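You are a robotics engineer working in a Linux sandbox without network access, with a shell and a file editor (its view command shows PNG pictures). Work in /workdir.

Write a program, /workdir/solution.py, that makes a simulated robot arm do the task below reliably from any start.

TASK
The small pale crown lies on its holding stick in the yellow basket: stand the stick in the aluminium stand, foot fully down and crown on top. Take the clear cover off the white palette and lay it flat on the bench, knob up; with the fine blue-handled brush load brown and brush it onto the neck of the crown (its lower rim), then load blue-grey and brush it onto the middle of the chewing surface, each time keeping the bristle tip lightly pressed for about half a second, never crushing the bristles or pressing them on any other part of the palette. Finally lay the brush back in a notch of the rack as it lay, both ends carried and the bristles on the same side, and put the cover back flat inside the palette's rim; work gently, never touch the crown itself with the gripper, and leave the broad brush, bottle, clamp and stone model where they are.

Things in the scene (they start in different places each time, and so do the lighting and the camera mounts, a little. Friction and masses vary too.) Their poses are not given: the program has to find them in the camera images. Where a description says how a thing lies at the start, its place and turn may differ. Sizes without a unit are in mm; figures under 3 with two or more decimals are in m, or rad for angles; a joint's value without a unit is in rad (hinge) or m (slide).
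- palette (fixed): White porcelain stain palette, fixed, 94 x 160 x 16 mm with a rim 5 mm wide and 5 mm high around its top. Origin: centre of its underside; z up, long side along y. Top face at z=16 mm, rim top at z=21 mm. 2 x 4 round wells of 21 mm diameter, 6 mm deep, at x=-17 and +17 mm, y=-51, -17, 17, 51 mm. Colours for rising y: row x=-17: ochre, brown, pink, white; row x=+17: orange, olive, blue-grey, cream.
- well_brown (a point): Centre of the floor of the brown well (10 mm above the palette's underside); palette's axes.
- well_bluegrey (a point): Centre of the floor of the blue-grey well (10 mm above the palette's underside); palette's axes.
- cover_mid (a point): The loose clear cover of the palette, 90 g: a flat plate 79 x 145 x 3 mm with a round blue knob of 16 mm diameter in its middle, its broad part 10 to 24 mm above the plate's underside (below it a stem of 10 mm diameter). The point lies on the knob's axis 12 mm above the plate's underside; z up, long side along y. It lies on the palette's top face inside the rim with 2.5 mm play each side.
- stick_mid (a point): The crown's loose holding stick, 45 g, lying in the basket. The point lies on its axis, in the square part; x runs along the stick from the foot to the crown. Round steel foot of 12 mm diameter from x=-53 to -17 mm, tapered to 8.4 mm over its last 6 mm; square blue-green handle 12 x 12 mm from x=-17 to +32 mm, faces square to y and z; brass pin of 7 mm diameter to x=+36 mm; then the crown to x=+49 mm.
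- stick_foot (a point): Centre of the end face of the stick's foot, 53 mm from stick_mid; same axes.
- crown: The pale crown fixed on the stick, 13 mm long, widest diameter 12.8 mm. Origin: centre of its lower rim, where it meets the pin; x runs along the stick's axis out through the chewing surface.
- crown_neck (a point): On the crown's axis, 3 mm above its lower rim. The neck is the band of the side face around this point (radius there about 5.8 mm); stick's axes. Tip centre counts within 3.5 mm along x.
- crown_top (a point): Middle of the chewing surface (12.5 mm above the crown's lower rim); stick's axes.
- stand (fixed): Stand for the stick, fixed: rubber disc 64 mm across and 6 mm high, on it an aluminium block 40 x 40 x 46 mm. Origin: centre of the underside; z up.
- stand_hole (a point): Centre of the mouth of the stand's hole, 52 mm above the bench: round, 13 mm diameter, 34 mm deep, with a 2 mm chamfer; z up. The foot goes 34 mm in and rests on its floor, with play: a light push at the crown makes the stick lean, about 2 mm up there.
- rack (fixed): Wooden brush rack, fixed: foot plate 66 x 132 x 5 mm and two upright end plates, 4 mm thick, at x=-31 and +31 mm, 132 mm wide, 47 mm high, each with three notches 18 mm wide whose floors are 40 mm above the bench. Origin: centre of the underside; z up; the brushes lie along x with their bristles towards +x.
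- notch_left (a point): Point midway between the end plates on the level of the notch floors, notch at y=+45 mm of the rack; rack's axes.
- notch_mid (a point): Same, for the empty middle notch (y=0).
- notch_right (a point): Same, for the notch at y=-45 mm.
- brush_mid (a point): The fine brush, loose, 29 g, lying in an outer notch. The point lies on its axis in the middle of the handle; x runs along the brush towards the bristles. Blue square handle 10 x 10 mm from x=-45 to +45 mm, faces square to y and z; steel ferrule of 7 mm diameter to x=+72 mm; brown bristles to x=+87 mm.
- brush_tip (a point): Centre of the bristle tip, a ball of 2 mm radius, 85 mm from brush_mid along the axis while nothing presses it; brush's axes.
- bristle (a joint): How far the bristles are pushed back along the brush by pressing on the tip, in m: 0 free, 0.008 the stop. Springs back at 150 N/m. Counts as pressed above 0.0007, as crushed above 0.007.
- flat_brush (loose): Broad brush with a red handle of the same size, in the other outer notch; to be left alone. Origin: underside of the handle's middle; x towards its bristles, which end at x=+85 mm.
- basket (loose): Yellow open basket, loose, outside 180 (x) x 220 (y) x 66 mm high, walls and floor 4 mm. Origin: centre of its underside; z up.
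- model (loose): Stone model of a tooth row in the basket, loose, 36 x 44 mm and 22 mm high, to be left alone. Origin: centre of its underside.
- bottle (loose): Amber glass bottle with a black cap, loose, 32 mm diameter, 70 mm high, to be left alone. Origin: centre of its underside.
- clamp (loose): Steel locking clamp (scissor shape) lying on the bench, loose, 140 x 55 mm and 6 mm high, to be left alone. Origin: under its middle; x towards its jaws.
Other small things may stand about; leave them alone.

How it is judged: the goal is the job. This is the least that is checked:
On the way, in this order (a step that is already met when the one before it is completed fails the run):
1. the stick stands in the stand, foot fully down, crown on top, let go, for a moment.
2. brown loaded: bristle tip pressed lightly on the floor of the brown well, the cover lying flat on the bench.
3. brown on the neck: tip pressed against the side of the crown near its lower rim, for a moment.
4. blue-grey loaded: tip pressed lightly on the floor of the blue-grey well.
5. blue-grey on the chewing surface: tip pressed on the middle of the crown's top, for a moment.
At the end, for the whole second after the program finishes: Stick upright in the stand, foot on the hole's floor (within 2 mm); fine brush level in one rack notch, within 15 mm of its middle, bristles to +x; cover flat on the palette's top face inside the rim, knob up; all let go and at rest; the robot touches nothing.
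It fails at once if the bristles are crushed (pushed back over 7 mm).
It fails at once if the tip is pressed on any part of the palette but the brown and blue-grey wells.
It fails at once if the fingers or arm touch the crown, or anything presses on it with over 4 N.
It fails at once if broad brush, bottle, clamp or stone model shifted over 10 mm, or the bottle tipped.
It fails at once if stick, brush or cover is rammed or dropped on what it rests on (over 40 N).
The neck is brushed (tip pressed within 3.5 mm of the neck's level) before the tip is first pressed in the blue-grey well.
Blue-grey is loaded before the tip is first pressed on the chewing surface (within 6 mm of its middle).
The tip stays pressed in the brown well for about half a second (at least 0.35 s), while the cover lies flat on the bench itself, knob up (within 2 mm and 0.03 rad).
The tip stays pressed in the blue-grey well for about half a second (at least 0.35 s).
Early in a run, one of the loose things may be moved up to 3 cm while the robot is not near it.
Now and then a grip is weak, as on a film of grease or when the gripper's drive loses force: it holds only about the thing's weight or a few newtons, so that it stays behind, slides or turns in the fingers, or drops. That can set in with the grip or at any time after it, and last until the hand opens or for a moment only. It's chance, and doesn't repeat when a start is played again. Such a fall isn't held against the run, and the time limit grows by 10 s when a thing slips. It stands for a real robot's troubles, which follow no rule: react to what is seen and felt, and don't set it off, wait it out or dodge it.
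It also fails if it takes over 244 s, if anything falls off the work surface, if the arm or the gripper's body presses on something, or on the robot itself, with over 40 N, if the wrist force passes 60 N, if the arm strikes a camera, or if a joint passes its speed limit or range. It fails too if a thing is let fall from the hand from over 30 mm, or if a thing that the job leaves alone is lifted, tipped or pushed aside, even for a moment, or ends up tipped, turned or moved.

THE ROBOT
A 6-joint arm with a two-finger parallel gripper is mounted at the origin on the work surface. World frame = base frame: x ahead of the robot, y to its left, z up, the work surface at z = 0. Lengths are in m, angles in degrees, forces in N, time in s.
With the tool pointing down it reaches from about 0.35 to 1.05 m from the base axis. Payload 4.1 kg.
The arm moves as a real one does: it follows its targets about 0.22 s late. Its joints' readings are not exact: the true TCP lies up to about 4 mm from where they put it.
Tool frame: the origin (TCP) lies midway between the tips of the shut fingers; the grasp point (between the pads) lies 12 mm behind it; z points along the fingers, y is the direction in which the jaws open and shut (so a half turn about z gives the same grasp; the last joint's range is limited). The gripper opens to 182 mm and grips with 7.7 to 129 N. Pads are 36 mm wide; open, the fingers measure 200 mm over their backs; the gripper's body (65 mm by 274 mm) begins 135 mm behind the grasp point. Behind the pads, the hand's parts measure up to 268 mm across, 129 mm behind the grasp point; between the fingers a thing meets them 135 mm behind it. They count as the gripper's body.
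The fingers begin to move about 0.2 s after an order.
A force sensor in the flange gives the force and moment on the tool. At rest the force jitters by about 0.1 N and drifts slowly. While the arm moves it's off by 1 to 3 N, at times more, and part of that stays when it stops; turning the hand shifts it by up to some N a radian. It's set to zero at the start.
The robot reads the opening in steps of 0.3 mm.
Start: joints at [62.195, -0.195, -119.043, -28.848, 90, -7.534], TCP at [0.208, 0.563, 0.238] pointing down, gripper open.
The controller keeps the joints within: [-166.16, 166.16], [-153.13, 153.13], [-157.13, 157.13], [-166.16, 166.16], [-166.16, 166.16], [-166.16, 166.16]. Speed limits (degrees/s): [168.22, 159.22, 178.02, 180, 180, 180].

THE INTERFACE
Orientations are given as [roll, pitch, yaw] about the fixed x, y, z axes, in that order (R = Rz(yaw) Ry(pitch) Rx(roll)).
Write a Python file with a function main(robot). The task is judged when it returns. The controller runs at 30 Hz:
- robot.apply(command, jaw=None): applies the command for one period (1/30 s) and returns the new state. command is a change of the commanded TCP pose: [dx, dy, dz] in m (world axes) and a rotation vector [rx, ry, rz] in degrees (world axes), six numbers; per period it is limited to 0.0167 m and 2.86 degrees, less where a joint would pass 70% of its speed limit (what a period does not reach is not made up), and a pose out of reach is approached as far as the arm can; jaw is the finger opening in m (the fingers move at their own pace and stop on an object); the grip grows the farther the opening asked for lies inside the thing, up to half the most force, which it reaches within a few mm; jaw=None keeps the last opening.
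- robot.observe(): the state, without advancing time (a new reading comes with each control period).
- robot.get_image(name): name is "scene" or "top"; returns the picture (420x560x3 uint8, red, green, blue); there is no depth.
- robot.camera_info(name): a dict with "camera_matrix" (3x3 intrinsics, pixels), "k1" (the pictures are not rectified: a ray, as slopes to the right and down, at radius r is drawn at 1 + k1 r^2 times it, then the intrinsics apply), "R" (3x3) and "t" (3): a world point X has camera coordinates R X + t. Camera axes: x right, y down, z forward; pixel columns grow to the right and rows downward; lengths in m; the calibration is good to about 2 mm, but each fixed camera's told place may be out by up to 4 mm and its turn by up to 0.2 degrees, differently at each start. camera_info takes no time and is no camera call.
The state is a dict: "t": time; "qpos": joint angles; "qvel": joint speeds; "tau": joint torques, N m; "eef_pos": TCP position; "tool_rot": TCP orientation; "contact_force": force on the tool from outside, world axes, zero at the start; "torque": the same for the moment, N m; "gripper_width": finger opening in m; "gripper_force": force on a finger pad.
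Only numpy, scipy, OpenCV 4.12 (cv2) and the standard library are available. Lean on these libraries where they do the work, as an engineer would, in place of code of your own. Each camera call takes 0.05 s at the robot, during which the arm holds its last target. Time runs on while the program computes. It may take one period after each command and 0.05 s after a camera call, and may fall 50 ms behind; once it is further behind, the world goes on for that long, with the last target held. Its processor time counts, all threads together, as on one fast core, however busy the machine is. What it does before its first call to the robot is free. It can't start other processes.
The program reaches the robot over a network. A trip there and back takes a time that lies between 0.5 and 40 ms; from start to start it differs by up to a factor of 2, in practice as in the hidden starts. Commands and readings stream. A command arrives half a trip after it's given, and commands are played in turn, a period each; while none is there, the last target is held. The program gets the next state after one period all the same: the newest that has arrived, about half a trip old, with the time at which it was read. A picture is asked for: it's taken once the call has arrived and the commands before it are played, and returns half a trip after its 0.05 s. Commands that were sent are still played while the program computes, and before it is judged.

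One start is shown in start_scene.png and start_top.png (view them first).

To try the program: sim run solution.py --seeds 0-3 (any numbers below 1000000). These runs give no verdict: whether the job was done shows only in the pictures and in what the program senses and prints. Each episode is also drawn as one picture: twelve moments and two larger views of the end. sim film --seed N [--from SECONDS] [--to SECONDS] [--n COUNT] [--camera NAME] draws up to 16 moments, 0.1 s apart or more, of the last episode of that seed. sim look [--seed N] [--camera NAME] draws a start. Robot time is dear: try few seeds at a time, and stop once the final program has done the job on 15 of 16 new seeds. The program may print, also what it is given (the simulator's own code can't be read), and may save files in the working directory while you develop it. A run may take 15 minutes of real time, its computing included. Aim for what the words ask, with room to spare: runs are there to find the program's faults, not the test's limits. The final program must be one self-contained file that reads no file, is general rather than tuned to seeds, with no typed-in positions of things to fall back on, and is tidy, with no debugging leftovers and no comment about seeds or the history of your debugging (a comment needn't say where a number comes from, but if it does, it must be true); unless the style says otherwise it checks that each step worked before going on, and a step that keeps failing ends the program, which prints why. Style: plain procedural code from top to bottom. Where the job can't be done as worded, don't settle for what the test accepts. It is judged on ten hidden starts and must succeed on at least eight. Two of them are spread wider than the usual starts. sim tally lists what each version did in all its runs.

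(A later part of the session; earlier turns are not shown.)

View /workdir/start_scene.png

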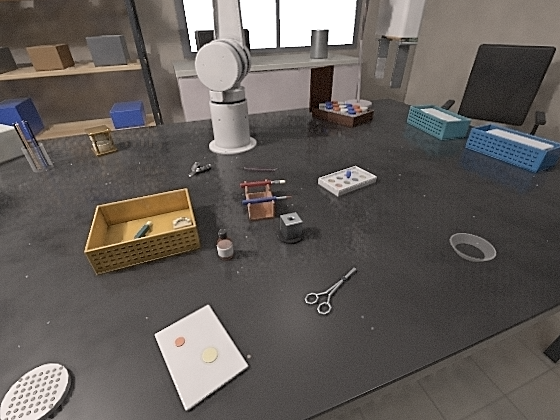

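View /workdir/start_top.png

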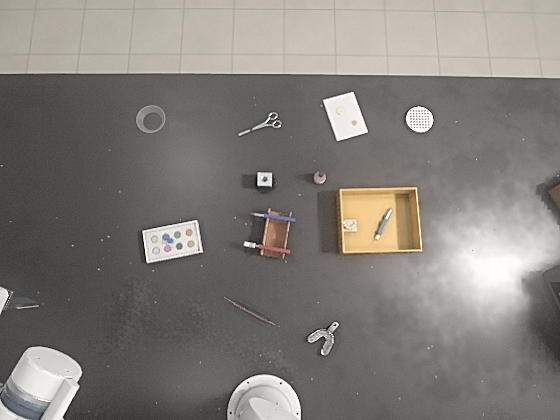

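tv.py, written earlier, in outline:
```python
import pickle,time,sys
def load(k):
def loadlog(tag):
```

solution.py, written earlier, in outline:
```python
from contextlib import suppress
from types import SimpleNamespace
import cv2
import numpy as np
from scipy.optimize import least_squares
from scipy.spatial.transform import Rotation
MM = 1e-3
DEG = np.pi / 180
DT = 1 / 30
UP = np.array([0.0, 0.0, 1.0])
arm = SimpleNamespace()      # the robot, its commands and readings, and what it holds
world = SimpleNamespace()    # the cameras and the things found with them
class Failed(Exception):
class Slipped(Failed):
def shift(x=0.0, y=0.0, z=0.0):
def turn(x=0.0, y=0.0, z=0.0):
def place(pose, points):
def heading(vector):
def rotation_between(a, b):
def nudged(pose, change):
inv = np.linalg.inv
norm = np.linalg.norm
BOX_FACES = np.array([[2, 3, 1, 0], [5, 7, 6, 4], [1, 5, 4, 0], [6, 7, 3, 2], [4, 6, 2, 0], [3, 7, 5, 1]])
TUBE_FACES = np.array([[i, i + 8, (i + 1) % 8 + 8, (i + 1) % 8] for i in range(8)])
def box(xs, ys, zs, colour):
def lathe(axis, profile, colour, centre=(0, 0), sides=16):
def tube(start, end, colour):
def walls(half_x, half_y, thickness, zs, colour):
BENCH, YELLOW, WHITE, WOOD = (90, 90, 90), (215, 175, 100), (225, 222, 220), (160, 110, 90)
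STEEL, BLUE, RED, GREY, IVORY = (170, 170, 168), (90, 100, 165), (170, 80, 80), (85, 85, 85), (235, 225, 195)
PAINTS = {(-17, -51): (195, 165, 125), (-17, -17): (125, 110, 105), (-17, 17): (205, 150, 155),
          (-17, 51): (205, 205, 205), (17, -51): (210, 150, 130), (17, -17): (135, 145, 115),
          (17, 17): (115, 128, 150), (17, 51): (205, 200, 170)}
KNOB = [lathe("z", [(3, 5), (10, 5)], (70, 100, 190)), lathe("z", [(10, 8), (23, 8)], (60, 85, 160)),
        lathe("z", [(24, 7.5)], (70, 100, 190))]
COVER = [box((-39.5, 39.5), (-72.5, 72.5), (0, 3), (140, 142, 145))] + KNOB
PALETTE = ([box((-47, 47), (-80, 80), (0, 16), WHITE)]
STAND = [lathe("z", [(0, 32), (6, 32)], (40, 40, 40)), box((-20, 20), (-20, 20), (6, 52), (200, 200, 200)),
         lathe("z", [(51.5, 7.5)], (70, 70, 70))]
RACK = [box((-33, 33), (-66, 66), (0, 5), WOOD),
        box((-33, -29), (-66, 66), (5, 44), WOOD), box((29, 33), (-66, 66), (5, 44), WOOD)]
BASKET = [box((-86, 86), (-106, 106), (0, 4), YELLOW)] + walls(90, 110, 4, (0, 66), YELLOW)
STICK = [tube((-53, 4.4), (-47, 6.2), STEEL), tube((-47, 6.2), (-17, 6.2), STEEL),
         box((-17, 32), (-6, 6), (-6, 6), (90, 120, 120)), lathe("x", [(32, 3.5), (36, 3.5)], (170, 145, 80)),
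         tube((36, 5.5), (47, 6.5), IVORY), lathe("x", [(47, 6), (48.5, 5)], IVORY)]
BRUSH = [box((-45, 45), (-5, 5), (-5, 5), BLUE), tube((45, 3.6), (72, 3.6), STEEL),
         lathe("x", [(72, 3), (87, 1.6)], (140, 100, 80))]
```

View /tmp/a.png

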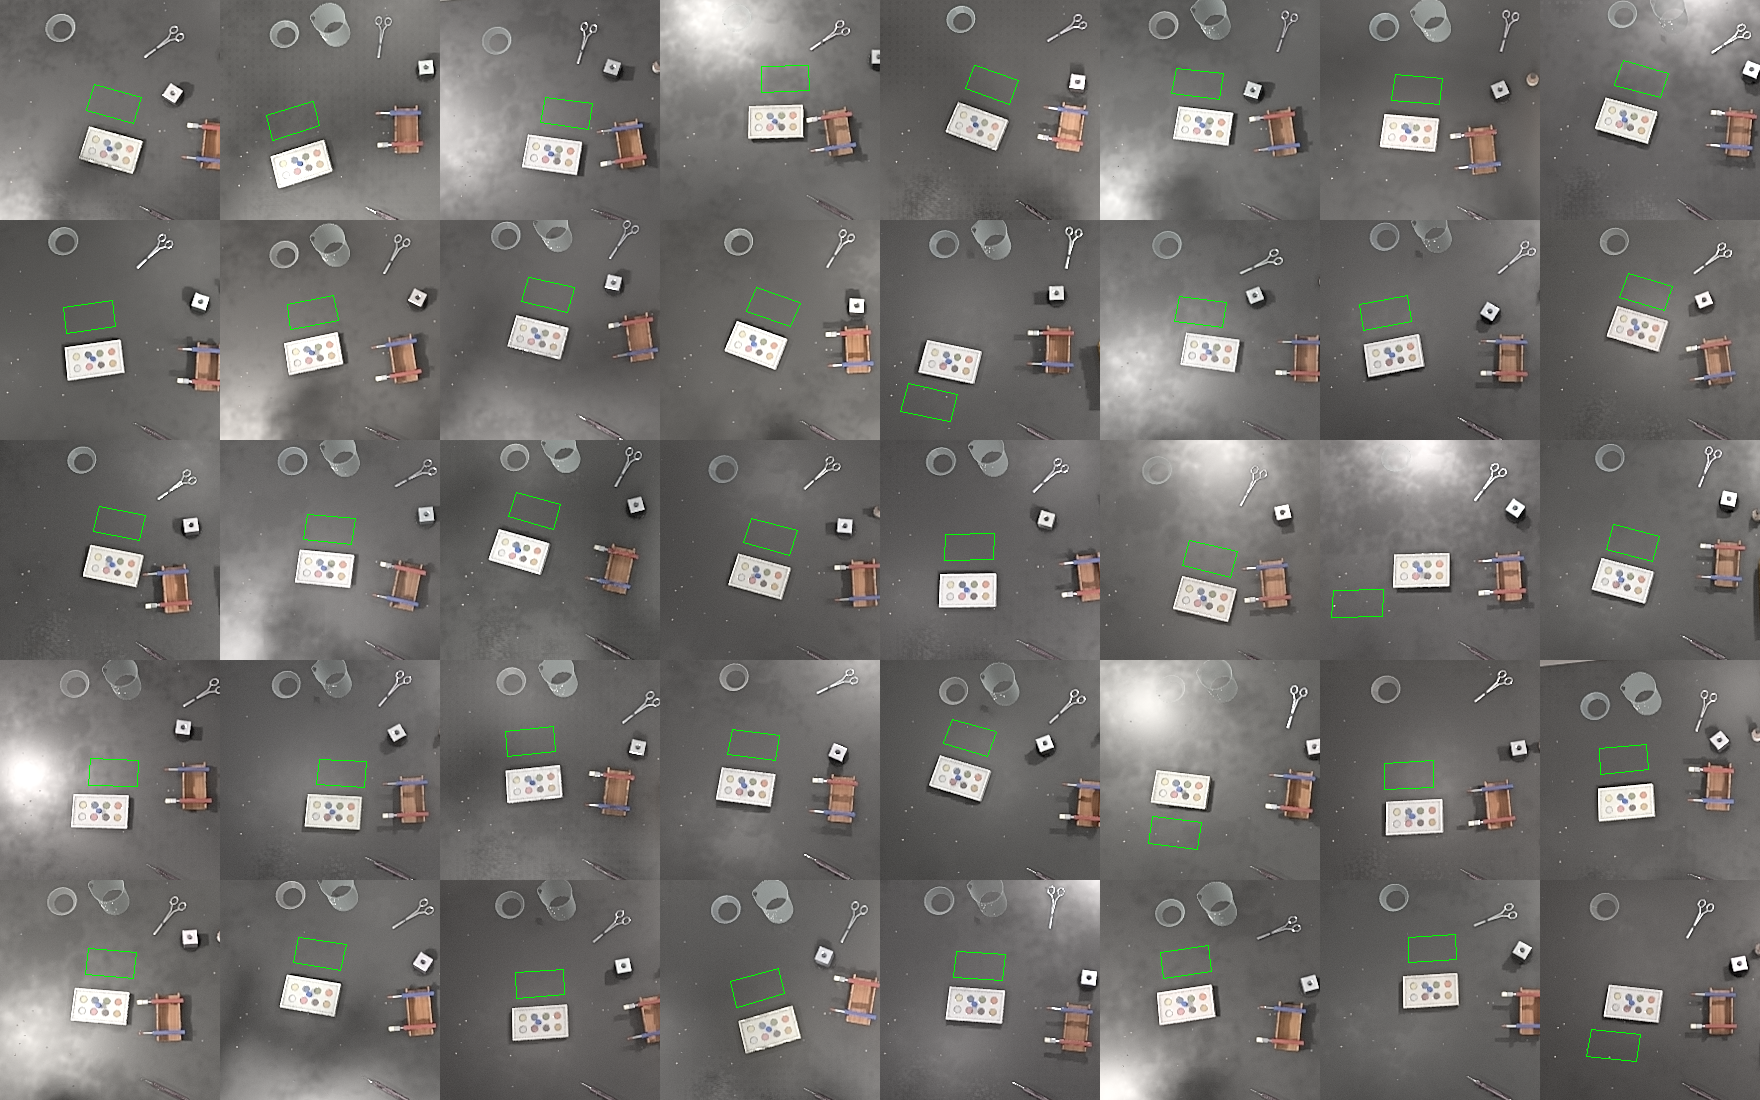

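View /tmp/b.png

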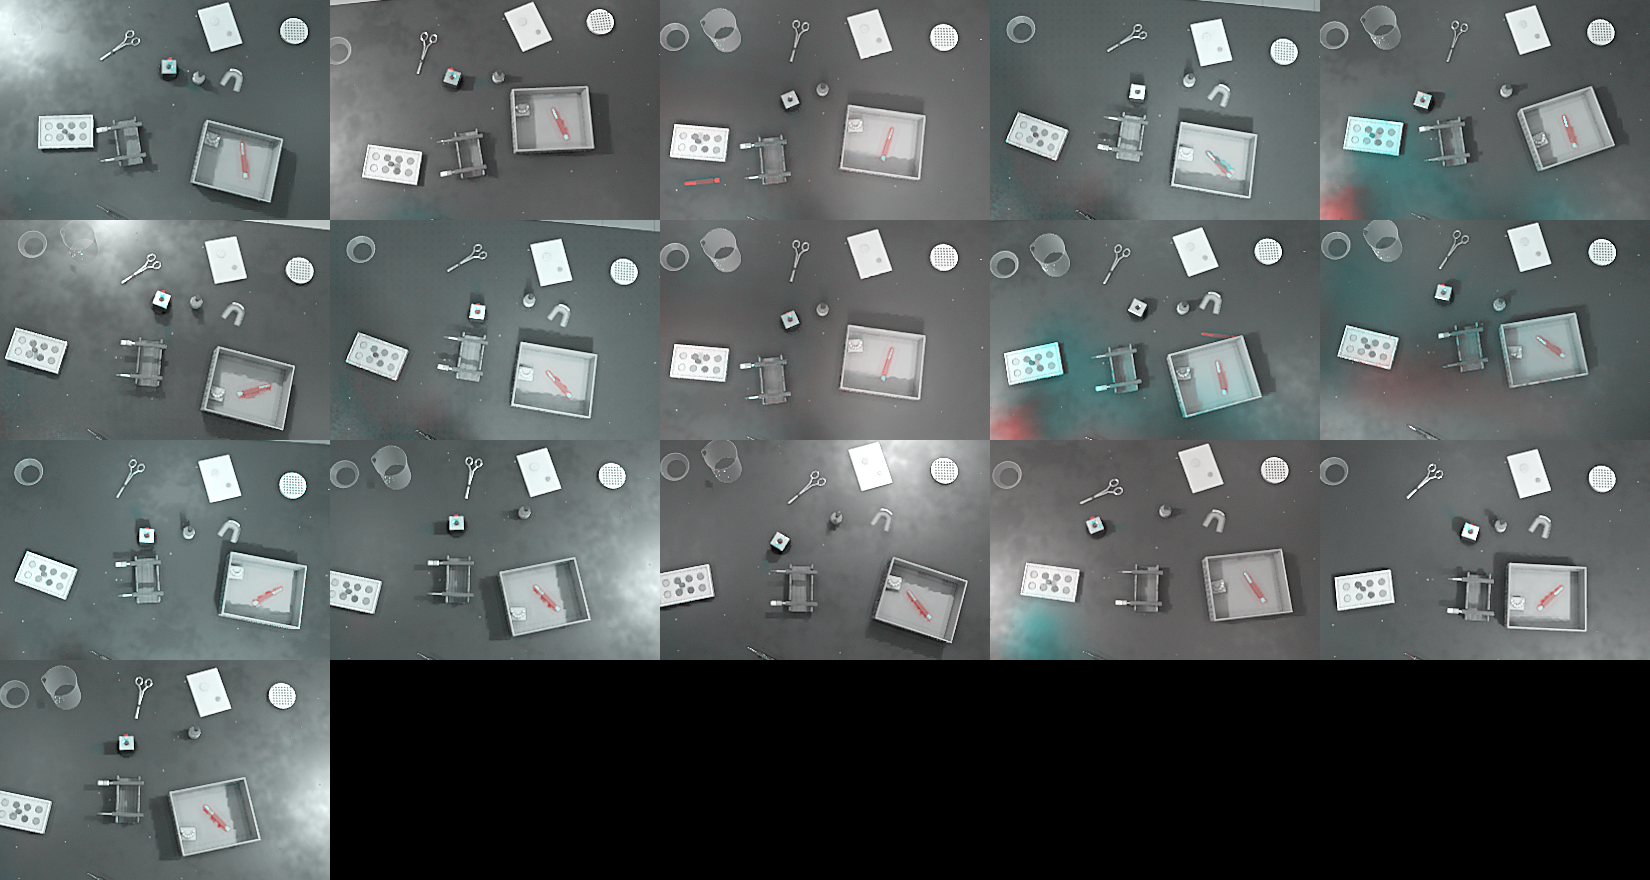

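```bash
cd /workdir; cat > t10.py <<'E'
from solution import *
from tv import load
import pickle
R=pickle.load(open('lay.pkl','rb'));rng=np.random.default_rng(0);bad=[];good=[]
for k,r in enumerate(R):
    v=without_thin_things(dict(load(k)[0],camera=r['cams'][0]));good.append(fit_pose([v],STICK,r['stick'],(4,4,0,0,0,4))[1])
    for i in range(6):
        a=rng.uniform(0,6.3);d=rng.uniform(.006,.03);P=shift(d*np.cos(a),d*np.sin(a))@r['stick'];Q,e=fit_pose([v],STICK,P,(4,4,0,0,0,4))
        if norm((Q-P)[:3,3])<.003:bad.append(round(e,2))
print(sorted(np.round(good,2))[:5],sorted(bad)[-8:])
E
OMP_NUM_THREADS=1 python3 t10.py; awk 'length>120{print FILENAME": "FNR}' solution.py; python3 - <<'E'
import re
s=open('/workdir/solution.py').read()
for n in set(re.findall(r'^def (\w+)',s,re.M)+re.findall(r'\b[A-Z_]{3,}\b',s)):
    if len(re.findall(r'\b'+n+r'\b',s))<2:print('once',n)
E
cat src/c_arm.py | sed -n 60,300p; cat src/d_task.py
```

```text
[np.float64(0.81), np.float64(0.81), np.float64(0.84), np.float64(0.85), np.float64(0.86)] [np.float64(0.4), np.float64(0.42), np.float64(0.42), np.float64(0.43), np.float64(0.51), np.float64(0.64), np.float64(0.67), np.float64(0.69)]
once YXZ
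once main
once ZYX
once INTER_AREA
once INTER_LINEAR
once MORPH_ELLIPSE
once TM_CCOEFF_NORMED
once BORDER_REPLICATE
    joints, elbow, fourth, wrist = arm_layout(tool)
    left = np.array([-np.sin(joints[0]), np.cos(joints[0]), 0])
    ball = np.array([point for point in np.indices((3, 3, 3)).reshape(3, -1).T - 1 if point.any()], float)
    ball /= norm(ball, axis=1, keepdims=True)
    links = [(elbow + 0.015 * left, fourth + 0.015 * left, 0.035), (elbow, elbow + 0.13 * left, 0.1),
             (fourth - 0.015 * left, fourth + 0.07 * left, 0.07), (fourth + WRIST_ASIDE * left, wrist, 0.05),
             (wrist - 0.06 * tool[:3, 2], wrist + 0.06 * tool[:3, 2], 0.05)]
    return ([(None, np.vstack([a + radius * ball, b + radius * ball]), WHITE) for a, b, radius in links]
            + posed([box((-38, 38), (-142, 142), (-270, -135), WHITE)], tool))


def sensed_pose(state):
    pose = shift(*state["eef_pos"])
    pose[:3, :3] = Rotation.from_euler("xyz", state["tool_rot"], degrees=True).as_matrix()
    return pose


def tool_now():
    """The tool's pose as the cameras would put it."""
    return shift(*arm.error) @ sensed_pose(arm.states[-1])


def target():
    return shift(*arm.error) @ arm.command


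def reading(key, count=1):
    return np.mean([state[key] for state in arm.states[-count:]], axis=0)


def step(pose=None, jaw=None):
    """One control period towards this tool pose, watching the grip."""
    command = arm.command if pose is None else shift(*-arm.error) @ pose
    change = np.r_[command[:3, 3] - arm.command[:3, 3], rotation_between(arm.command, command) / DEG]
    arm.states.append(arm.robot.apply(change, jaw))
    arm.command = command
    if arm.held and reading("gripper_force") < FIRM_GRIP:
        arm.held.loosened = True
        if reading("gripper_width") < arm.held.width - 1.2 * MM and reading("gripper_force", 3) < 1:
            arm.held = None
            raise Slipped("the hand is empty")


def wait(seconds):
    for _ in range(round(seconds / DT)):
        step()


def path_between(start, goal, about):
    """Function from 0..1 to tool poses that sweep the tool point `about` round the base while the hand turns."""
    ends = []
    for pose in (start, goal):
        point = place(pose, about)
        yaw, tilt, roll = Rotation.from_matrix((pose @ DOWN)[:3, :3]).as_euler("ZYX")
        bearing = heading(place(pose, (0, 0, -HAND))) - 8 * DEG
        yaw = bearing + (yaw - bearing + np.pi) % (2 * np.pi) - np.pi    # within the last joint's range
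        ends.append(np.array([heading(point), norm(point[:2]), point[2], yaw, tilt, roll]))

    def pose_at(share):
        bearing, radius, height, yaw, tilt, roll = ends[0] + share * (ends[1] - ends[0])
        position = radius * np.cos(bearing), radius * np.sin(bearing), height
        return tool_pose(position, yaw, tilt) @ turn(x=roll) @ shift(*-np.array(about))

    return pose_at


def move(goal, speed=0.3, about=(0, 0, 0), settle=0.0, stop_force=None):
    """Move smoothly to a tool pose, no faster than speed; stop at any force above stop_force."""
    pose_at = path_between(target(), goal, about)
    layouts = [arm_layout(pose_at(share)) for share in np.linspace(0, 1, 9)]
    if any(layout is None or np.any(abs(layout[0]) > JOINT_LIMITS - DEG) for layout in layouts):
        raise Failed("the arm cannot get there")
    swing = 8 * abs(np.diff([layout[0] for layout in layouts], axis=0)).max()
    angle = norm(rotation_between(pose_at(0.45), pose_at(0.55))) * 10
    distance = norm(place(goal, about) - place(target(), about))
    seconds = max(1.57 * distance / speed, swing / (55 * DEG), angle / (48 * DEG), np.sqrt(8 * distance), 0.2)
    count = int(seconds / DT) + 1
    rest = reading("contact_force", 6)
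    for share in 0.5 - 0.5 * np.cos(np.pi * np.arange(1, count + 1) / count):
        step(pose_at(share))
        if stop_force and norm(reading("contact_force", 2) - rest) > stop_force:
            step(tool_now())
            raise Failed("met something unexpected")
    wait(settle)


def move_by(offset, **options):
    move(shift(*offset) @ target(), **options)


def arrive(seconds=1.5):
    """Give sticking joints time to close the last fraction of a millimetre."""
    for _ in range(round(seconds / DT)):
        if norm((tool_now() - target())[:3, 3]) < 0.5 * MM:
            return
        step()
    wait(0.2)


def rise_to(height, speed=0.2):
    if target()[2, 3] < height:
        move_by((height - target()[2, 3]) * UP, speed=speed)


def park():
    """Take the hand out of the cameras' way."""
    rise_to(0.17)
    move(PARK, speed=0.4, settle=0.3)


def touch_down(distance, force=1.2, speed=3.5 * MM):
    """Creep down at most this far; on contact, stay where it was felt and return True."""
    rest = reading("contact_force", 6)
    for _ in range(int(distance / speed / DT)):
        step(shift(z=-speed * DT) @ target())
        if (reading("contact_force", 2) - rest)[2] > force:
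            step(shift(z=tool_now()[2, 3] - target()[2, 3] + 0.2 * MM) @ target())
            return True
    return False


def shut_on(width):
    """Shut the jaws slowly. If one finger jams the thing first, return how far the hand is off centre."""
    rest, jaw, jaw_axis = reading("contact_force", 6), OPENING, target()[:3, 1]
    while jaw > width - SQUEEZE:
        jaw -= (25 if jaw > width + 10 * MM else 8) * MM * DT
        step(jaw=jaw)
        push, gap = (reading("contact_force", 2) - rest) @ jaw_axis, reading("gripper_width") - width
        if abs(push) > 3 and gap > 1 * MM:
            return np.sign(push) * (gap / 2 + 1 * MM) * jaw_axis
    return None


def grasp(model, pose, width):
    """Centre the hand on a thing and squeeze it; open and try again if the hold is not sound."""
    for _ in range(4):
        off_centre = shut_on(width)
        if off_centre is None:
            wait(0.5)
            if abs(reading("gripper_width") - width) < 2.2 * MM and reading("gripper_force", 3) > FIRM_GRIP:
                break
        step(jaw=OPENING)
        wait(0.5)
        if off_centre is not None:
            move_by(off_centre, settle=0.4, stop_force=10)
            arrive(3)
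    else:
        raise Failed("the jaws get no sound hold")
    in_hand = inv(tool_now()) @ pose
    in_hand[1, 3] = 0
    arm.held = SimpleNamespace(model=model, pose=in_hand, width=reading("gripper_width"), loosened=False)


def lift_off():
    """Raise the held thing a little, slowly: the arm swerves sideways when it reverses fast."""
    move_by(LIFT_OFF * UP, speed=0.02)


def check_grip():
    if reading("gripper_force", 5) < FIRM_GRIP:
        raise Slipped("the grip has gone weak")


def release():
    """Open the jaws slowly."""
    arm.held = None
    for jaw in np.linspace(min(reading("gripper_width"), OPENING), OPENING, 18):
        step(jaw=jaw)
    wait(0.35)


def holding(pose):
    """Tool pose that puts the held thing at this pose."""
    return pose @ inv(arm.held.pose)


def held_now():
    return tool_now() @ arm.held.pose


def look(frames=2):
    """Views from both cameras, each with what the arm hides and the background as last seen."""
    tool, views = tool_now(), []
    for i, (name, camera) in enumerate(zip(("top", "scene"), world.cameras)):
        image = np.mean([arm.robot.get_image(name) for _ in range(frames)], axis=0, dtype=np.float32)
        hidden = outline_mask(camera, arm_parts(tool), image.shape, 1)
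        hand = posed(fingers(reading("gripper_width")), tool)
        if arm.held:
            hand += posed(arm.held.model, tool @ arm.held.pose)
        stale = hidden | outline_mask(camera, hand, image.shape, 14)
        before = world.backgrounds.get(i, image)
        world.backgrounds[i] = np.where(stale[..., None], before, image)
        views.append({"camera": camera, "image": image, "hidden": hidden, "before": before})
    return views


def check_held(tolerance=1.0):
    """Look at the rod in the hand and correct its pose there, and the arm's error. Tells whether it had shifted.

    Fitted are the arm's error (3 values), the rod's slide (2) and swing between the pads, and the fingers' misfit.
    """
    views = [dict(view, behind=view["before"]) for view in look()]
    tool, held = tool_now(), arm.held
    axis = place(held.pose, np.outer(np.linspace(-0.05, 0.05, 51), (1, 0, 0)))
    off_pad = np.maximum(abs(axis[:, 0]) - PAD[1, 0], axis[:, 2])
    pivot = shift(*axis[off_pad <= max(off_pad.min(), 0)].mean(0))

    def in_hand(values):
        return pivot @ turn(y=values[5]) @ inv(pivot) @ held.pose @ shift(values[3], 0, values[4])

    def draw(values, camera):
        hand = shift(*values[:3]) @ tool
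        parts = posed(held.model, hand @ in_hand(values))
        far, close = far_to_near(camera, posed(fingers(held.width), hand @ shift(y=values[6])))
        return parts, [far] + far_to_near(camera, parts) + [close]

    def fit_from(start, spread):
        values, explained = fit(views, lambda change, camera: draw(start + change, camera),
                                np.array(spread) * np.r_[[MM] * 5, DEG, MM], blurs=(2.5, 1.4, 0.9))
        return start + values, explained

    fits = [fit_from(np.zeros(7), (2.5, 2.5, 2, 4, 1.5, 3, 1.5))]
    swings = np.radians([-90, -70, -50, -35, -22, -10, 0, 10, 22, 35, 50, 70, 90])
    guesses = [fits[0][0]] + [np.r_[fits[0][0][:3], slide, 0, swing, 0]
                              for slide in MM * np.arange(-24, 25, 12) for swing in swings if slide or swing]
    best = best_match(views, len(guesses), lambda i, camera: draw(guesses[i], camera), blur=2.0)
    if best:
        fits.append(fit_from(guesses[best], (2.5, 2.5, 2, 8, 5, 8, 1.5)))
    values, explained = fits[best_match(views, len(fits), lambda i, camera: draw(fits[i][0], camera), handicap=1.03)]
    if explained < 0.4:
        raise Slipped("it is not to be seen in the hand")
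    arm.error = arm.error + values[:3]
    held.pose, held.loosened = in_hand(values), False
    return bool(np.any(abs(values[3:6]) > tolerance * np.array([8 * MM, 5 * MM, 4.5 * DEG])))


# ---------------------------------------------------------------- picking up and putting down

FLOOR_GAP = 1.3 * MM       # left under the fingers when they shut on something that lies on a floor


def handier(tool):
    """This grasp or the same one half a turn round, whichever leaves the last joint more room."""
    return tool if np.cos(heading(tool[:, 0]) - heading(tool[:, 3]) - 45 * DEG) > 0 else tool @ turn(z=np.pi)


def rod_grasp(rod, tilt, corner):
    """Tool pose across a rod, leaning towards its +x by tilt, with the pads' lowest corner at this rod point."""
    return handier(rod @ shift(*corner) @ turn(y=tilt) @ DOWN @ shift(-np.sign(tilt) * PAD[1, 0]))


def hand_clear(tool):
    """Whether the open hand keeps away from the basket's walls, the rack's plates, and the stand with the stick."""
    edges = [(x, y, z) for x in PAD[:, 0] for y in np.linspace(-1, 1, 5) * (OPENING / 2 + 8 * MM)
             for z in np.linspace(-0.13, 0, 44)]
    body = [(x, y, -0.141) for x in np.linspace(-0.033, 0.033, 5) for y in np.linspace(-0.137, 0.137, 20)]
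    stand = [STAND[1], box((-8, 8), (-8, 8), (52, 120), IVORY)]
    for pose, parts in ((world.basket, BASKET[1:]), (world.rack, RACK[1:]), (world.stand, stand)):
        points = place(inv(pose) @ tool, edges + body)
        for _, corners, _ in parts:
            if np.any(np.all((points > corners.min(0) - 5 * MM) & (points < corners.max(0) + 5 * MM), axis=1)):
                return False
    return True


def plan_grasp(rod, tilts, corner):
    """The grasp with the first of these tilts for which there is room, or None."""
    for tilt in np.radians(tilts):
        tool = rod_grasp(rod, tilt, corner)
        if reachable(tool) and reachable(shift(z=0.12) @ tool) and hand_clear(tool):
            return tool
    return None


def with_clear_view(tool, parts):
    """The nearest pose to one side of this one from which the arm hides none of the parts from above."""
    camera, shape = world.cameras[0], world.first[0].shape
    wanted = outline_mask(camera, parts, shape, 5)
    for side in np.outer(np.arange(0, 0.4, 0.04), (1, -1)).ravel():
        pose = turn(z=side / norm(tool[:2, 3])) @ tool
        if reachable(pose):
            hiding = arm_parts(pose) + posed(fingers(OPENING), pose)
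            if not np.any(wanted & outline_mask(camera, hiding, shape, 0)):
                return pose
    return PARK


def reach_down(tool, feel=False):
    """Lower the open fingers to this pose or, with feel, to just above what they meet about there."""
    move(shift(z=0.075) @ tool, speed=0.25, settle=0.2)
    move(shift(z=7 * MM * feel) @ tool, speed=0.05, settle=0.4, stop_force=6)
    if feel and touch_down(13 * MM):
        arm.error = arm.error + UP * (tool[2, 3] - FLOOR_GAP - tool_now()[2, 3])
        move(shift(z=9 * MM) @ tool, settle=0.4)    # the joints would not follow a shorter move back
        move(tool, speed=0.02, settle=0.5)
    arrive()


def free_spot(view):
    """Pose on the bench, near the palette and turned like it, with room for the cover."""
    picture = cv2.medianBlur(bench_map(view, 0.0), 5)
    slopes = np.dstack([cv2.Sobel(picture, cv2.CV_32F, *order) for order in ((1, 0), (0, 1))])
    clutter = norm(slopes, axis=2) / (cv2.blur(picture.mean(2), (15, 15)) + 40)
    yaw = heading(world.palette[:, 0])
    window = footprint(posed([box((-62, 62), (-95, 95), (0, 1), WHITE)], turn(z=yaw)), 48)[..., 0] > 150
    clutter = cv2.dilate(clutter, window.astype(np.uint8))
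    cost = (np.maximum(clutter - 0.3, 0) + norm(MAP_POINTS - world.palette[:2, 3], axis=2)
            + cv2.blur(picture.mean(2), (41, 41)) / 1000)
    radius = norm(MAP_POINTS, axis=2)
    cost[(radius < 0.52) | (radius > 0.8) | (MAP_POINTS[..., 0] < 0.36) | (abs(MAP_POINTS[..., 1]) > 0.5)] = np.inf
    past_stand = norm((MAP_POINTS + world.palette[:2, 3]) / 2 - world.stand[:2, 3], axis=2) < 0.13
    cost[past_stand | near(world.stand, 0.17) | near(world.rack, 0.17) | near(world.basket, 0.22)] = np.inf
    if clutter.flat[cost.argmin()] > 0.7:
        raise Failed("there is no free place on the bench")
    return shift(*MAP_POINTS.reshape(-1, 2)[cost.argmin()]) @ turn(z=yaw)


def set_rod_down():
    """Lay the held rod on a free place of the bench, as level as the hand allows, to be grasped afresh."""
    spot = free_spot({"camera": world.cameras[0], "image": world.backgrounds[0]})
    rise_to(0.17)
    with suppress(Slipped):
        wait(0.4)
        check_held()
    if not arm.held:
        return
    shape = np.vstack([corners_of(posed(arm.held.model, arm.held.pose)), PAD])
    yaw = heading(spot[:, 3]) + 75 * DEG * np.sign(heading(target()[:, 0]))
    options = [tool_pose(spot[:3, 3] + 0.03 * UP, yaw, tilt) for tilt in np.radians(np.arange(-64, 65))]
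< truncated lines 339-421 >
...ER, (-back, 0, 0))) for back in MM * np.arange(0, 50, 12))
    tool = next((tool for tool in grasps if tool is not None), None)
    if tool is None:
        raise Failed("there is no room to grasp the stick")
    pick_stick(stick, tool)
    for back in MM * np.arange(15, 50, 10):
        if plan_grasp(stick @ shift(-back), STICK_TILTS[:2], STICK_CORNER) is not None:
            move_by(-back * stick[:3, 0], speed=0.04, stop_force=3)
            return put_back()
    set_rod_down()
    release()


def over_hole(height):
    """Tool pose with the stick upright, its foot this high over the hole, and the hand on the left."""
    foot = shift(*place(world.stand, (HOLE_MOUTH + height) * UP))
    options = [holding(foot @ turn(z=STICK_YAW + half) @ turn(y=-np.pi / 2) @ shift(*-FOOT)) for half in (0, np.pi)]
    return min(options, key=lambda tool: tool[1, 2])


def lower_into_hole():
    """Push the foot down the hole, yielding sideways; tells whether it got to the floor."""
    rest, patience = reading("contact_force", 8), 7.0
    for _ in range(round(17 / DT)):
        force, tool = reading("contact_force", 2) - rest, tool_now()
        sideways = norm(force[:2])
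        to_go = place(held_now(), FOOT)[2] - HOLE_FLOOR
        landed = force[2] > min(2 + 1.1 * sideways, 11) and to_go < 3.5 * MM
        fingers_on_stand = place(tool, PAD)[:, 2].min() < HOLE_MOUTH + 2 * MM and force[2] > 2 + 1.1 * sideways
        if landed or fingers_on_stand and to_go < 15 * MM:
            step(shift(z=tool[2, 3] - target()[2, 3] + 0.1 * MM) @ target())
            return True
        if to_go < -6 * MM or norm(force) > 25:
            break
        change = -UP * DT * (8 if 5 * MM < to_go < 25 * MM else 4.5) * MM * np.clip((14 - force[2]) / 5, 0, 1)
        if sideways > 1.8 and patience > 0:    # the joints only break free while the force is still small
            change[2], patience = 0, patience - DT
        if sideways > 0.8:    # aim at where the push says the hole is; summing the push would overshoot
            hole = tool[:2, 3] + force[:2] / sideways * min(0.6 + 0.14 * sideways, 1.6) * MM
            change[:2] = 0.12 * (hole - target()[:2, 3])
        step(shift(*change) @ target())
    return False


def stand_stick(views):
    stick = find_stick(views)
    tool = plan_grasp(stick, STICK_TILTS, STICK_CORNER)
    if tool is None:
        return make_room(stick)
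    pick_stick(stick, tool)
    move_by(0.12 * UP, speed=0.12)
    move(over_hole(0.075), about=place(arm.held.pose, FOOT))
    for _ in range(4):
        move(over_hole(22 * MM), speed=0.1, about=place(arm.held.pose, FOOT), settle=0.5, stop_force=6)
        if check_held():
            continue
        move(over_hole(4 * MM), speed=0.03, settle=0.5, stop_force=5)
        arrive()
        if arm.held.loosened and reading("gripper_force") > FIRM_GRIP:
            continue
        if lower_into_hole():
            wait(0.3)
            release()
            return move_by(-0.06 * target()[:3, 2], speed=0.1)
        move_by(0.045 * UP, speed=0.03, settle=0.4)
    raise Failed("the stick does not go into the hole")


def stick_stands(views):
    """Whether the stick is seen fully down in the stand; if so, world.stick is its pose, with its slight lean."""
    upright = shift(*place(world.stand, HOLE_FLOOR * UP)) @ turn(z=STICK_YAW) @ turn(y=-np.pi / 2)
    visible = posed([tube((-19, 6.2), (-17, 6.2), STEEL)] + STICK[2:], shift(*-FOOT))
    foot, explained = fit_pose(against_start(views), visible, upright, (3, 0, 0, 0, 1.5, 1.5))
    if explained < 0.6 or abs(foot[2, 3] - HOLE_FLOOR - 1 * MM) > 3.5 * MM:
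        return False
    world.stick = shift(z=HOLE_FLOOR - foot[2, 3]) @ foot @ shift(*-FOOT)
    return True


# ---------------------------------------------------------------- the cover

def pick_cover(cover, askew=False):
    """Grasp the knob. If the cover may be leaning on the palette, do so higher up and along that edge."""
    x, y = (inv(world.palette) @ cover)[:2, 3]
    yaw = heading(cover[:, 0]) + (0 if askew and abs(x) / 47 > abs(y) / 80 else np.pi / 2)
    tool = handier(tool_pose(place(cover, (12 if askew else 8.5) * MM * UP), yaw))
    move(shift(z=0.12) @ tool, speed=0.4)
    reach_down(tool)
    grasp(COVER, cover, 15 * MM)
    arm.held.loosened = askew
    lift_off()
    move_by(0.033 * UP, speed=0.08)
    check_grip()


def lower_cover(pose, margin):
    """Feel for the held cover's support from this far above the pose; returns its height above the pose there."""
    move(shift(z=margin) @ holding(pose), speed=0.05, settle=0.5, stop_force=6)
    arrive()
    if not touch_down(margin + 6 * MM):
        raise Failed("the cover found no support")
    wait(0.3)
    return held_now()[2, 3] - pose[2, 3]


def lay_cover_aside():
    """Set the cover on the free spot, feeling for the bench from higher up if it may hang low or askew."""
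    rise_to(0.07)
    move(shift(z=0.06) @ holding(world.spot), speed=0.2, settle=0.1)
    lower_cover(world.spot, (24 if arm.held.loosened else 7) * MM)
    if not arm.held.loosened:
        world.cover_left_at = shift(*-arm.error) @ held_now()


def cover_seat():
    return world.palette @ shift(z=PALETTE_TOP)


def take_cover_off(views):
    world.spot, world.cover_left_at = free_spot(views[0]), None
    if cover_is_on(views):
        pick_cover(cover_seat())
    else:
        pick_cover(world.cover, askew=True)
    lay_cover_aside()
    release()


def cover_is_off(views):
    """Whether the cover lies on the bench, clear of the palette. Where it was let go calibrates the arm."""
    world.cover = find_cover(views)
    outline = place(inv(world.palette) @ world.cover, COVER[0][1])[:, :2].astype(np.float32)
    overlap, _ = cv2.intersectConvexConvex(cv2.convexHull(outline),
                                           cv2.convexHull(PALETTE[0][1][:, :2].astype(np.float32)))
    if world.cover[2, 3] > 0 or overlap > 0:
        return False
    if world.cover_left_at is not None:
        error = (world.cover - world.cover_left_at)[:3, 3]
        if np.all(abs(error - arm.error) < MM * np.array([6, 6, 3])):
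            world.cover_error = error
    return True


def put_cover_on(views):
    if not cover_is_off(views):
        return take_cover_off(views)
    arm.error, world.spot, world.cover_left_at = world.cover_error, world.cover, None
    pick_cover(world.cover)
    seat = cover_seat() @ turn(z=np.pi * (world.cover[:3, 0] @ world.palette[:3, 0] < 0))
    move(shift(z=0.045) @ holding(seat), speed=0.2, settle=0.1)
    for x, y in 2 * MM * np.array([(0, 0), (1, 0), (-1, 0), (0, 1), (0, -1)]):
        if arm.held.loosened:
            raise Slipped("the cover may have shifted in the hand")
        if lower_cover(seat @ shift(x, y), 8.5 * MM) < 2.2 * MM:
            return release()
        move_by(10 * MM * UP, speed=0.03, settle=0.3)
    raise Failed("the cover rests on the rim")


def knob_offset(views):
    knob, _ = fit_pose(views, KNOB, cover_seat(), (3, 3, 3, 0, 0, 0), 3, posed(PALETTE, world.palette))
    return (inv(cover_seat()) @ knob)[:3, 3]


def cover_is_on(views):
    """Whether the knob is seen within the cover's play of the palette's middle, and as low as at the start."""
    world.cover = find_cover(views)
    if norm((world.cover - cover_seat())[:3, 3]) > 10 * MM:
        return False
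    return bool(np.all(abs(knob_offset(views) - world.knob_height * UP) < MM * np.array([3.8, 3.8, 2.0])))


# ---------------------------------------------------------------- the brush

BRUSH_YAW = 90 * DEG       # the brush works side-on to the scene camera
BRUSH_CORNER = -5 * MM     # place of the pads' lowest corner along the handle
LIGHT_PRESS = 0.19         # N on the bristles at which the brush is stopped
DEEPEST = 6 * MM           # past the spot; the brush stops there even if nothing is felt
TRAVEL_HEIGHT = 0.15       # of the tip; clears the standing stick
TIP_RADIUS, NECK_RADIUS, NECK_PLAY = 2 * MM, 5.8 * MM, 3.2 * MM


def brush_in_notch(views):
    """The fine brush's pose and the pose of the notch it lies in properly (None if it does not)."""
    level = find_rod(views[0], BRUSH, blueness, NOTCH_FLOOR + 5 * MM)
    row = np.clip(np.round((inv(world.rack) @ level)[1, 3] / NOTCH_SPACING), -1, 1)
    notch = world.rack @ shift(0, row * NOTCH_SPACING, NOTCH_FLOOR + 5 * MM)
    brush, _ = fit_pose([without_thin_things(view) for view in views], BRUSH, level, (3, 3, 3, 0, 3, 3),
                        under=posed(RACK, world.rack))
    off = inv(notch) @ brush
    in_place = np.all(abs(off[:3, 3] - 1 * MM * UP) < MM * np.array([13, 5.5, 3]))
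    if in_place and off[0, 0] > np.cos(9 * DEG) and abs(off[2, 0]) < 4 * DEG:
        return level, notch
    return find_fallen_rod(views, BRUSH, level), None


def pick_brush(views):
    """Grasp the handle with the hand leaning back, so that the brush can be held both level and upright."""
    brush, notch = brush_in_notch(views)
    if notch is None:
        corner = (BRUSH_CORNER, 0, FLOOR_GAP - 5 * MM)
    else:
        world.notch, off = notch, inv(notch) @ brush
        corner = (BRUSH_CORNER - off[0, 3], -off[1, 3] / 2, -12 * MM)
    tool = plan_grasp(brush, (-32, -38, -26, -44, -20, -50), corner)
    if tool is None:
        raise Failed("there is no room to grasp the brush")
    move(shift(z=0.12) @ tool, speed=0.4)
    reach_down(tool, feel=notch is None)
    grasp(BRUSH, brush, 10 * MM)
    lift_off()
    move_by(0.08 * UP, speed=0.1, settle=0.4)
    check_grip()
    if check_held(tolerance=1.5):
        raise Slipped("the brush shifted as it was lifted")


def press(spot):
    """Advance the brush along its axis until the bristles are felt, keep them lightly pressed, and draw back.

    Their force (0.15 N per mm) drowns in the force reading but shows clearly in the moment.
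    """
    axis = held_now()[:3, 0]
    lever = np.cross(place(held_now(), TIP) - place(tool_now(), SENSOR), -axis)
    rest = reading("torque", 10)

    def depth():
        return (place(held_now(), TIP) - spot) @ axis

    def felt(count):
        return np.median([(state["torque"] - rest) @ lever / (lever @ lever) for state in arm.states[-count:]])

    def enough(count):    # short of the spot it may only be the stick sliding in its hole
        return felt(count) > LIGHT_PRESS * (1.0 if depth() > 0 else 1.6)

    pressed = False
    while not (pressed or arm.held.loosened) and depth() < DEEPEST:
        step(shift(*(6 * MM * DT * axis)) @ target())
        if enough(3) or depth() >= DEEPEST:
            wait(0.27)
            pressed = enough(4)
    move_by(-0.02 * axis, speed=0.08)
    return pressed


def dab(spot, pitch, standoff):
    """Press the bristles, pitched down this much, on a spot: the place of the tip's centre as it first touches."""
    brush = shift(*spot) @ turn(z=BRUSH_YAW) @ turn(y=pitch) @ shift(*-TIP)
    tip = place(arm.held.pose, TIP)
    ready = holding(brush @ shift(-standoff))
    move_by(max(TRAVEL_HEIGHT - place(target(), tip)[2], 0) * UP, speed=0.2)
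    move(shift(z=max(TRAVEL_HEIGHT - place(ready, tip)[2], 0)) @ ready, about=tip)
    for _ in range(3):
        move(holding(brush @ shift(-standoff)), speed=0.15, settle=0.4)
        check_grip()
        if check_held():
            raise Slipped("the brush has shifted in the hand")
        move(holding(brush @ shift(-12 * MM)), speed=0.05, settle=0.7)
        arrive()
        if press(spot):
            world.strokes_done += 1
            return
    raise Failed("the bristles do not meet the spot")


def load(well):
    dab(place(world.palette, (*well, WELL_FLOOR + TIP_RADIUS)), 85 * DEG, 45 * MM)


def paint_neck():
    """The stick first leans away from the brush as far as its play allows; only then do the bristles bend."""
    ahead, aside = turn(z=BRUSH_YAW)[:3, :2].T
    neck = place(world.stand, (HOLE_FLOOR + (NECK - FOOT)[0] + 1 * MM) * UP)
    lean = (place(world.stick, NECK) - neck) @ aside
    dab(neck + 0.6 * lean * aside + (NECK_PLAY - NECK_RADIUS - TIP_RADIUS) * ahead, 6 * DEG, 25 * MM)
    move_by(-0.025 * ahead, speed=0.1, settle=0.3)
    if not stick_stands(look()):    # also measures the lean that the brush has given it
        raise Failed("the stick is not seen standing")


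def paint_top():
    dab(place(world.stick, CROWN_TOP) + TIP_RADIUS * UP, 85 * DEG, 35 * MM)


def rack_brush():
    def over(height):
        corner = min(place(inv(arm.held.pose), PAD), key=lambda point: point[2])
        slide = np.clip(BRUSH_CORNER - corner[0], -5 * MM, 5 * MM)    # keeps the fingers between the plates
        return holding(world.notch @ shift(slide, 0, height))

    tip = place(arm.held.pose, TIP)
    move_by(max(TRAVEL_HEIGHT - place(target(), tip)[2], 0) * UP, speed=0.2)
    move(over(TRAVEL_HEIGHT - world.notch[2, 3]), about=tip)
    for _ in range(3):
        move(over(0.04), speed=0.15, settle=0.4)
        if not check_held():
            break
    else:
        raise Slipped("the brush keeps turning in the hand")
    if not hand_clear(over(0)):
        raise Slipped("the brush is held too badly to go into the rack")
    move(over(10 * MM), speed=0.05, settle=0.5, stop_force=5)
    arrive()
    if not touch_down(15 * MM, speed=2.3 * MM) or held_now()[2, 3] > world.notch[2, 3] + 5 * MM:
        raise Failed("the brush missed the notch")
    wait(0.2)
    release()


def use_brush(views):
    """Do the strokes that are still to be done, and lay the brush back."""
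    pick_brush(views)
    if world.strokes_done < 1:
        load(BROWN_WELL)
    if world.strokes_done < 2:
        paint_neck()
    if world.strokes_done < 3:
        load(BLUE_GREY_WELL)
    if world.strokes_done < 4:
        paint_top()
    rack_brush()


def brush_work_done(views):
    return world.strokes_done == 4 and brush_in_notch(views)[1] is not None


# ---------------------------------------------------------------- the job

def main(robot):
    arm.robot, arm.states, arm.held = robot, [robot.observe()], None
    arm.command, arm.error = tool_at(START_JOINTS), np.zeros(3)
    world.cameras, world.backgrounds = [robot.camera_info(name) for name in ("top", "scene")], {}
    world.strokes_done = 0
    try:
        world.views = look(3)
        world.first = [view["image"] for view in world.views]
        survey(world.views)
        world.notch = world.rack @ shift(z=NOTCH_FLOOR + 5 * MM)
        world.knob_height = knob_offset(world.views)[2]
        attempt("standing the stick", stand_stick, stick_stands)
        world.cover_error = arm.error
        attempt("taking the cover off", take_cover_off, cover_is_off)
        arm.error = world.cover_error
        attempt("painting", use_brush, brush_work_done)
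        attempt("putting the cover on", put_cover_on, cover_is_on)
        if not stick_stands(world.views):
            raise Failed("the stick no longer stands in the stand")
        print("Done.")
    except Failed as reason:
        print("Stopped:", reason)
```

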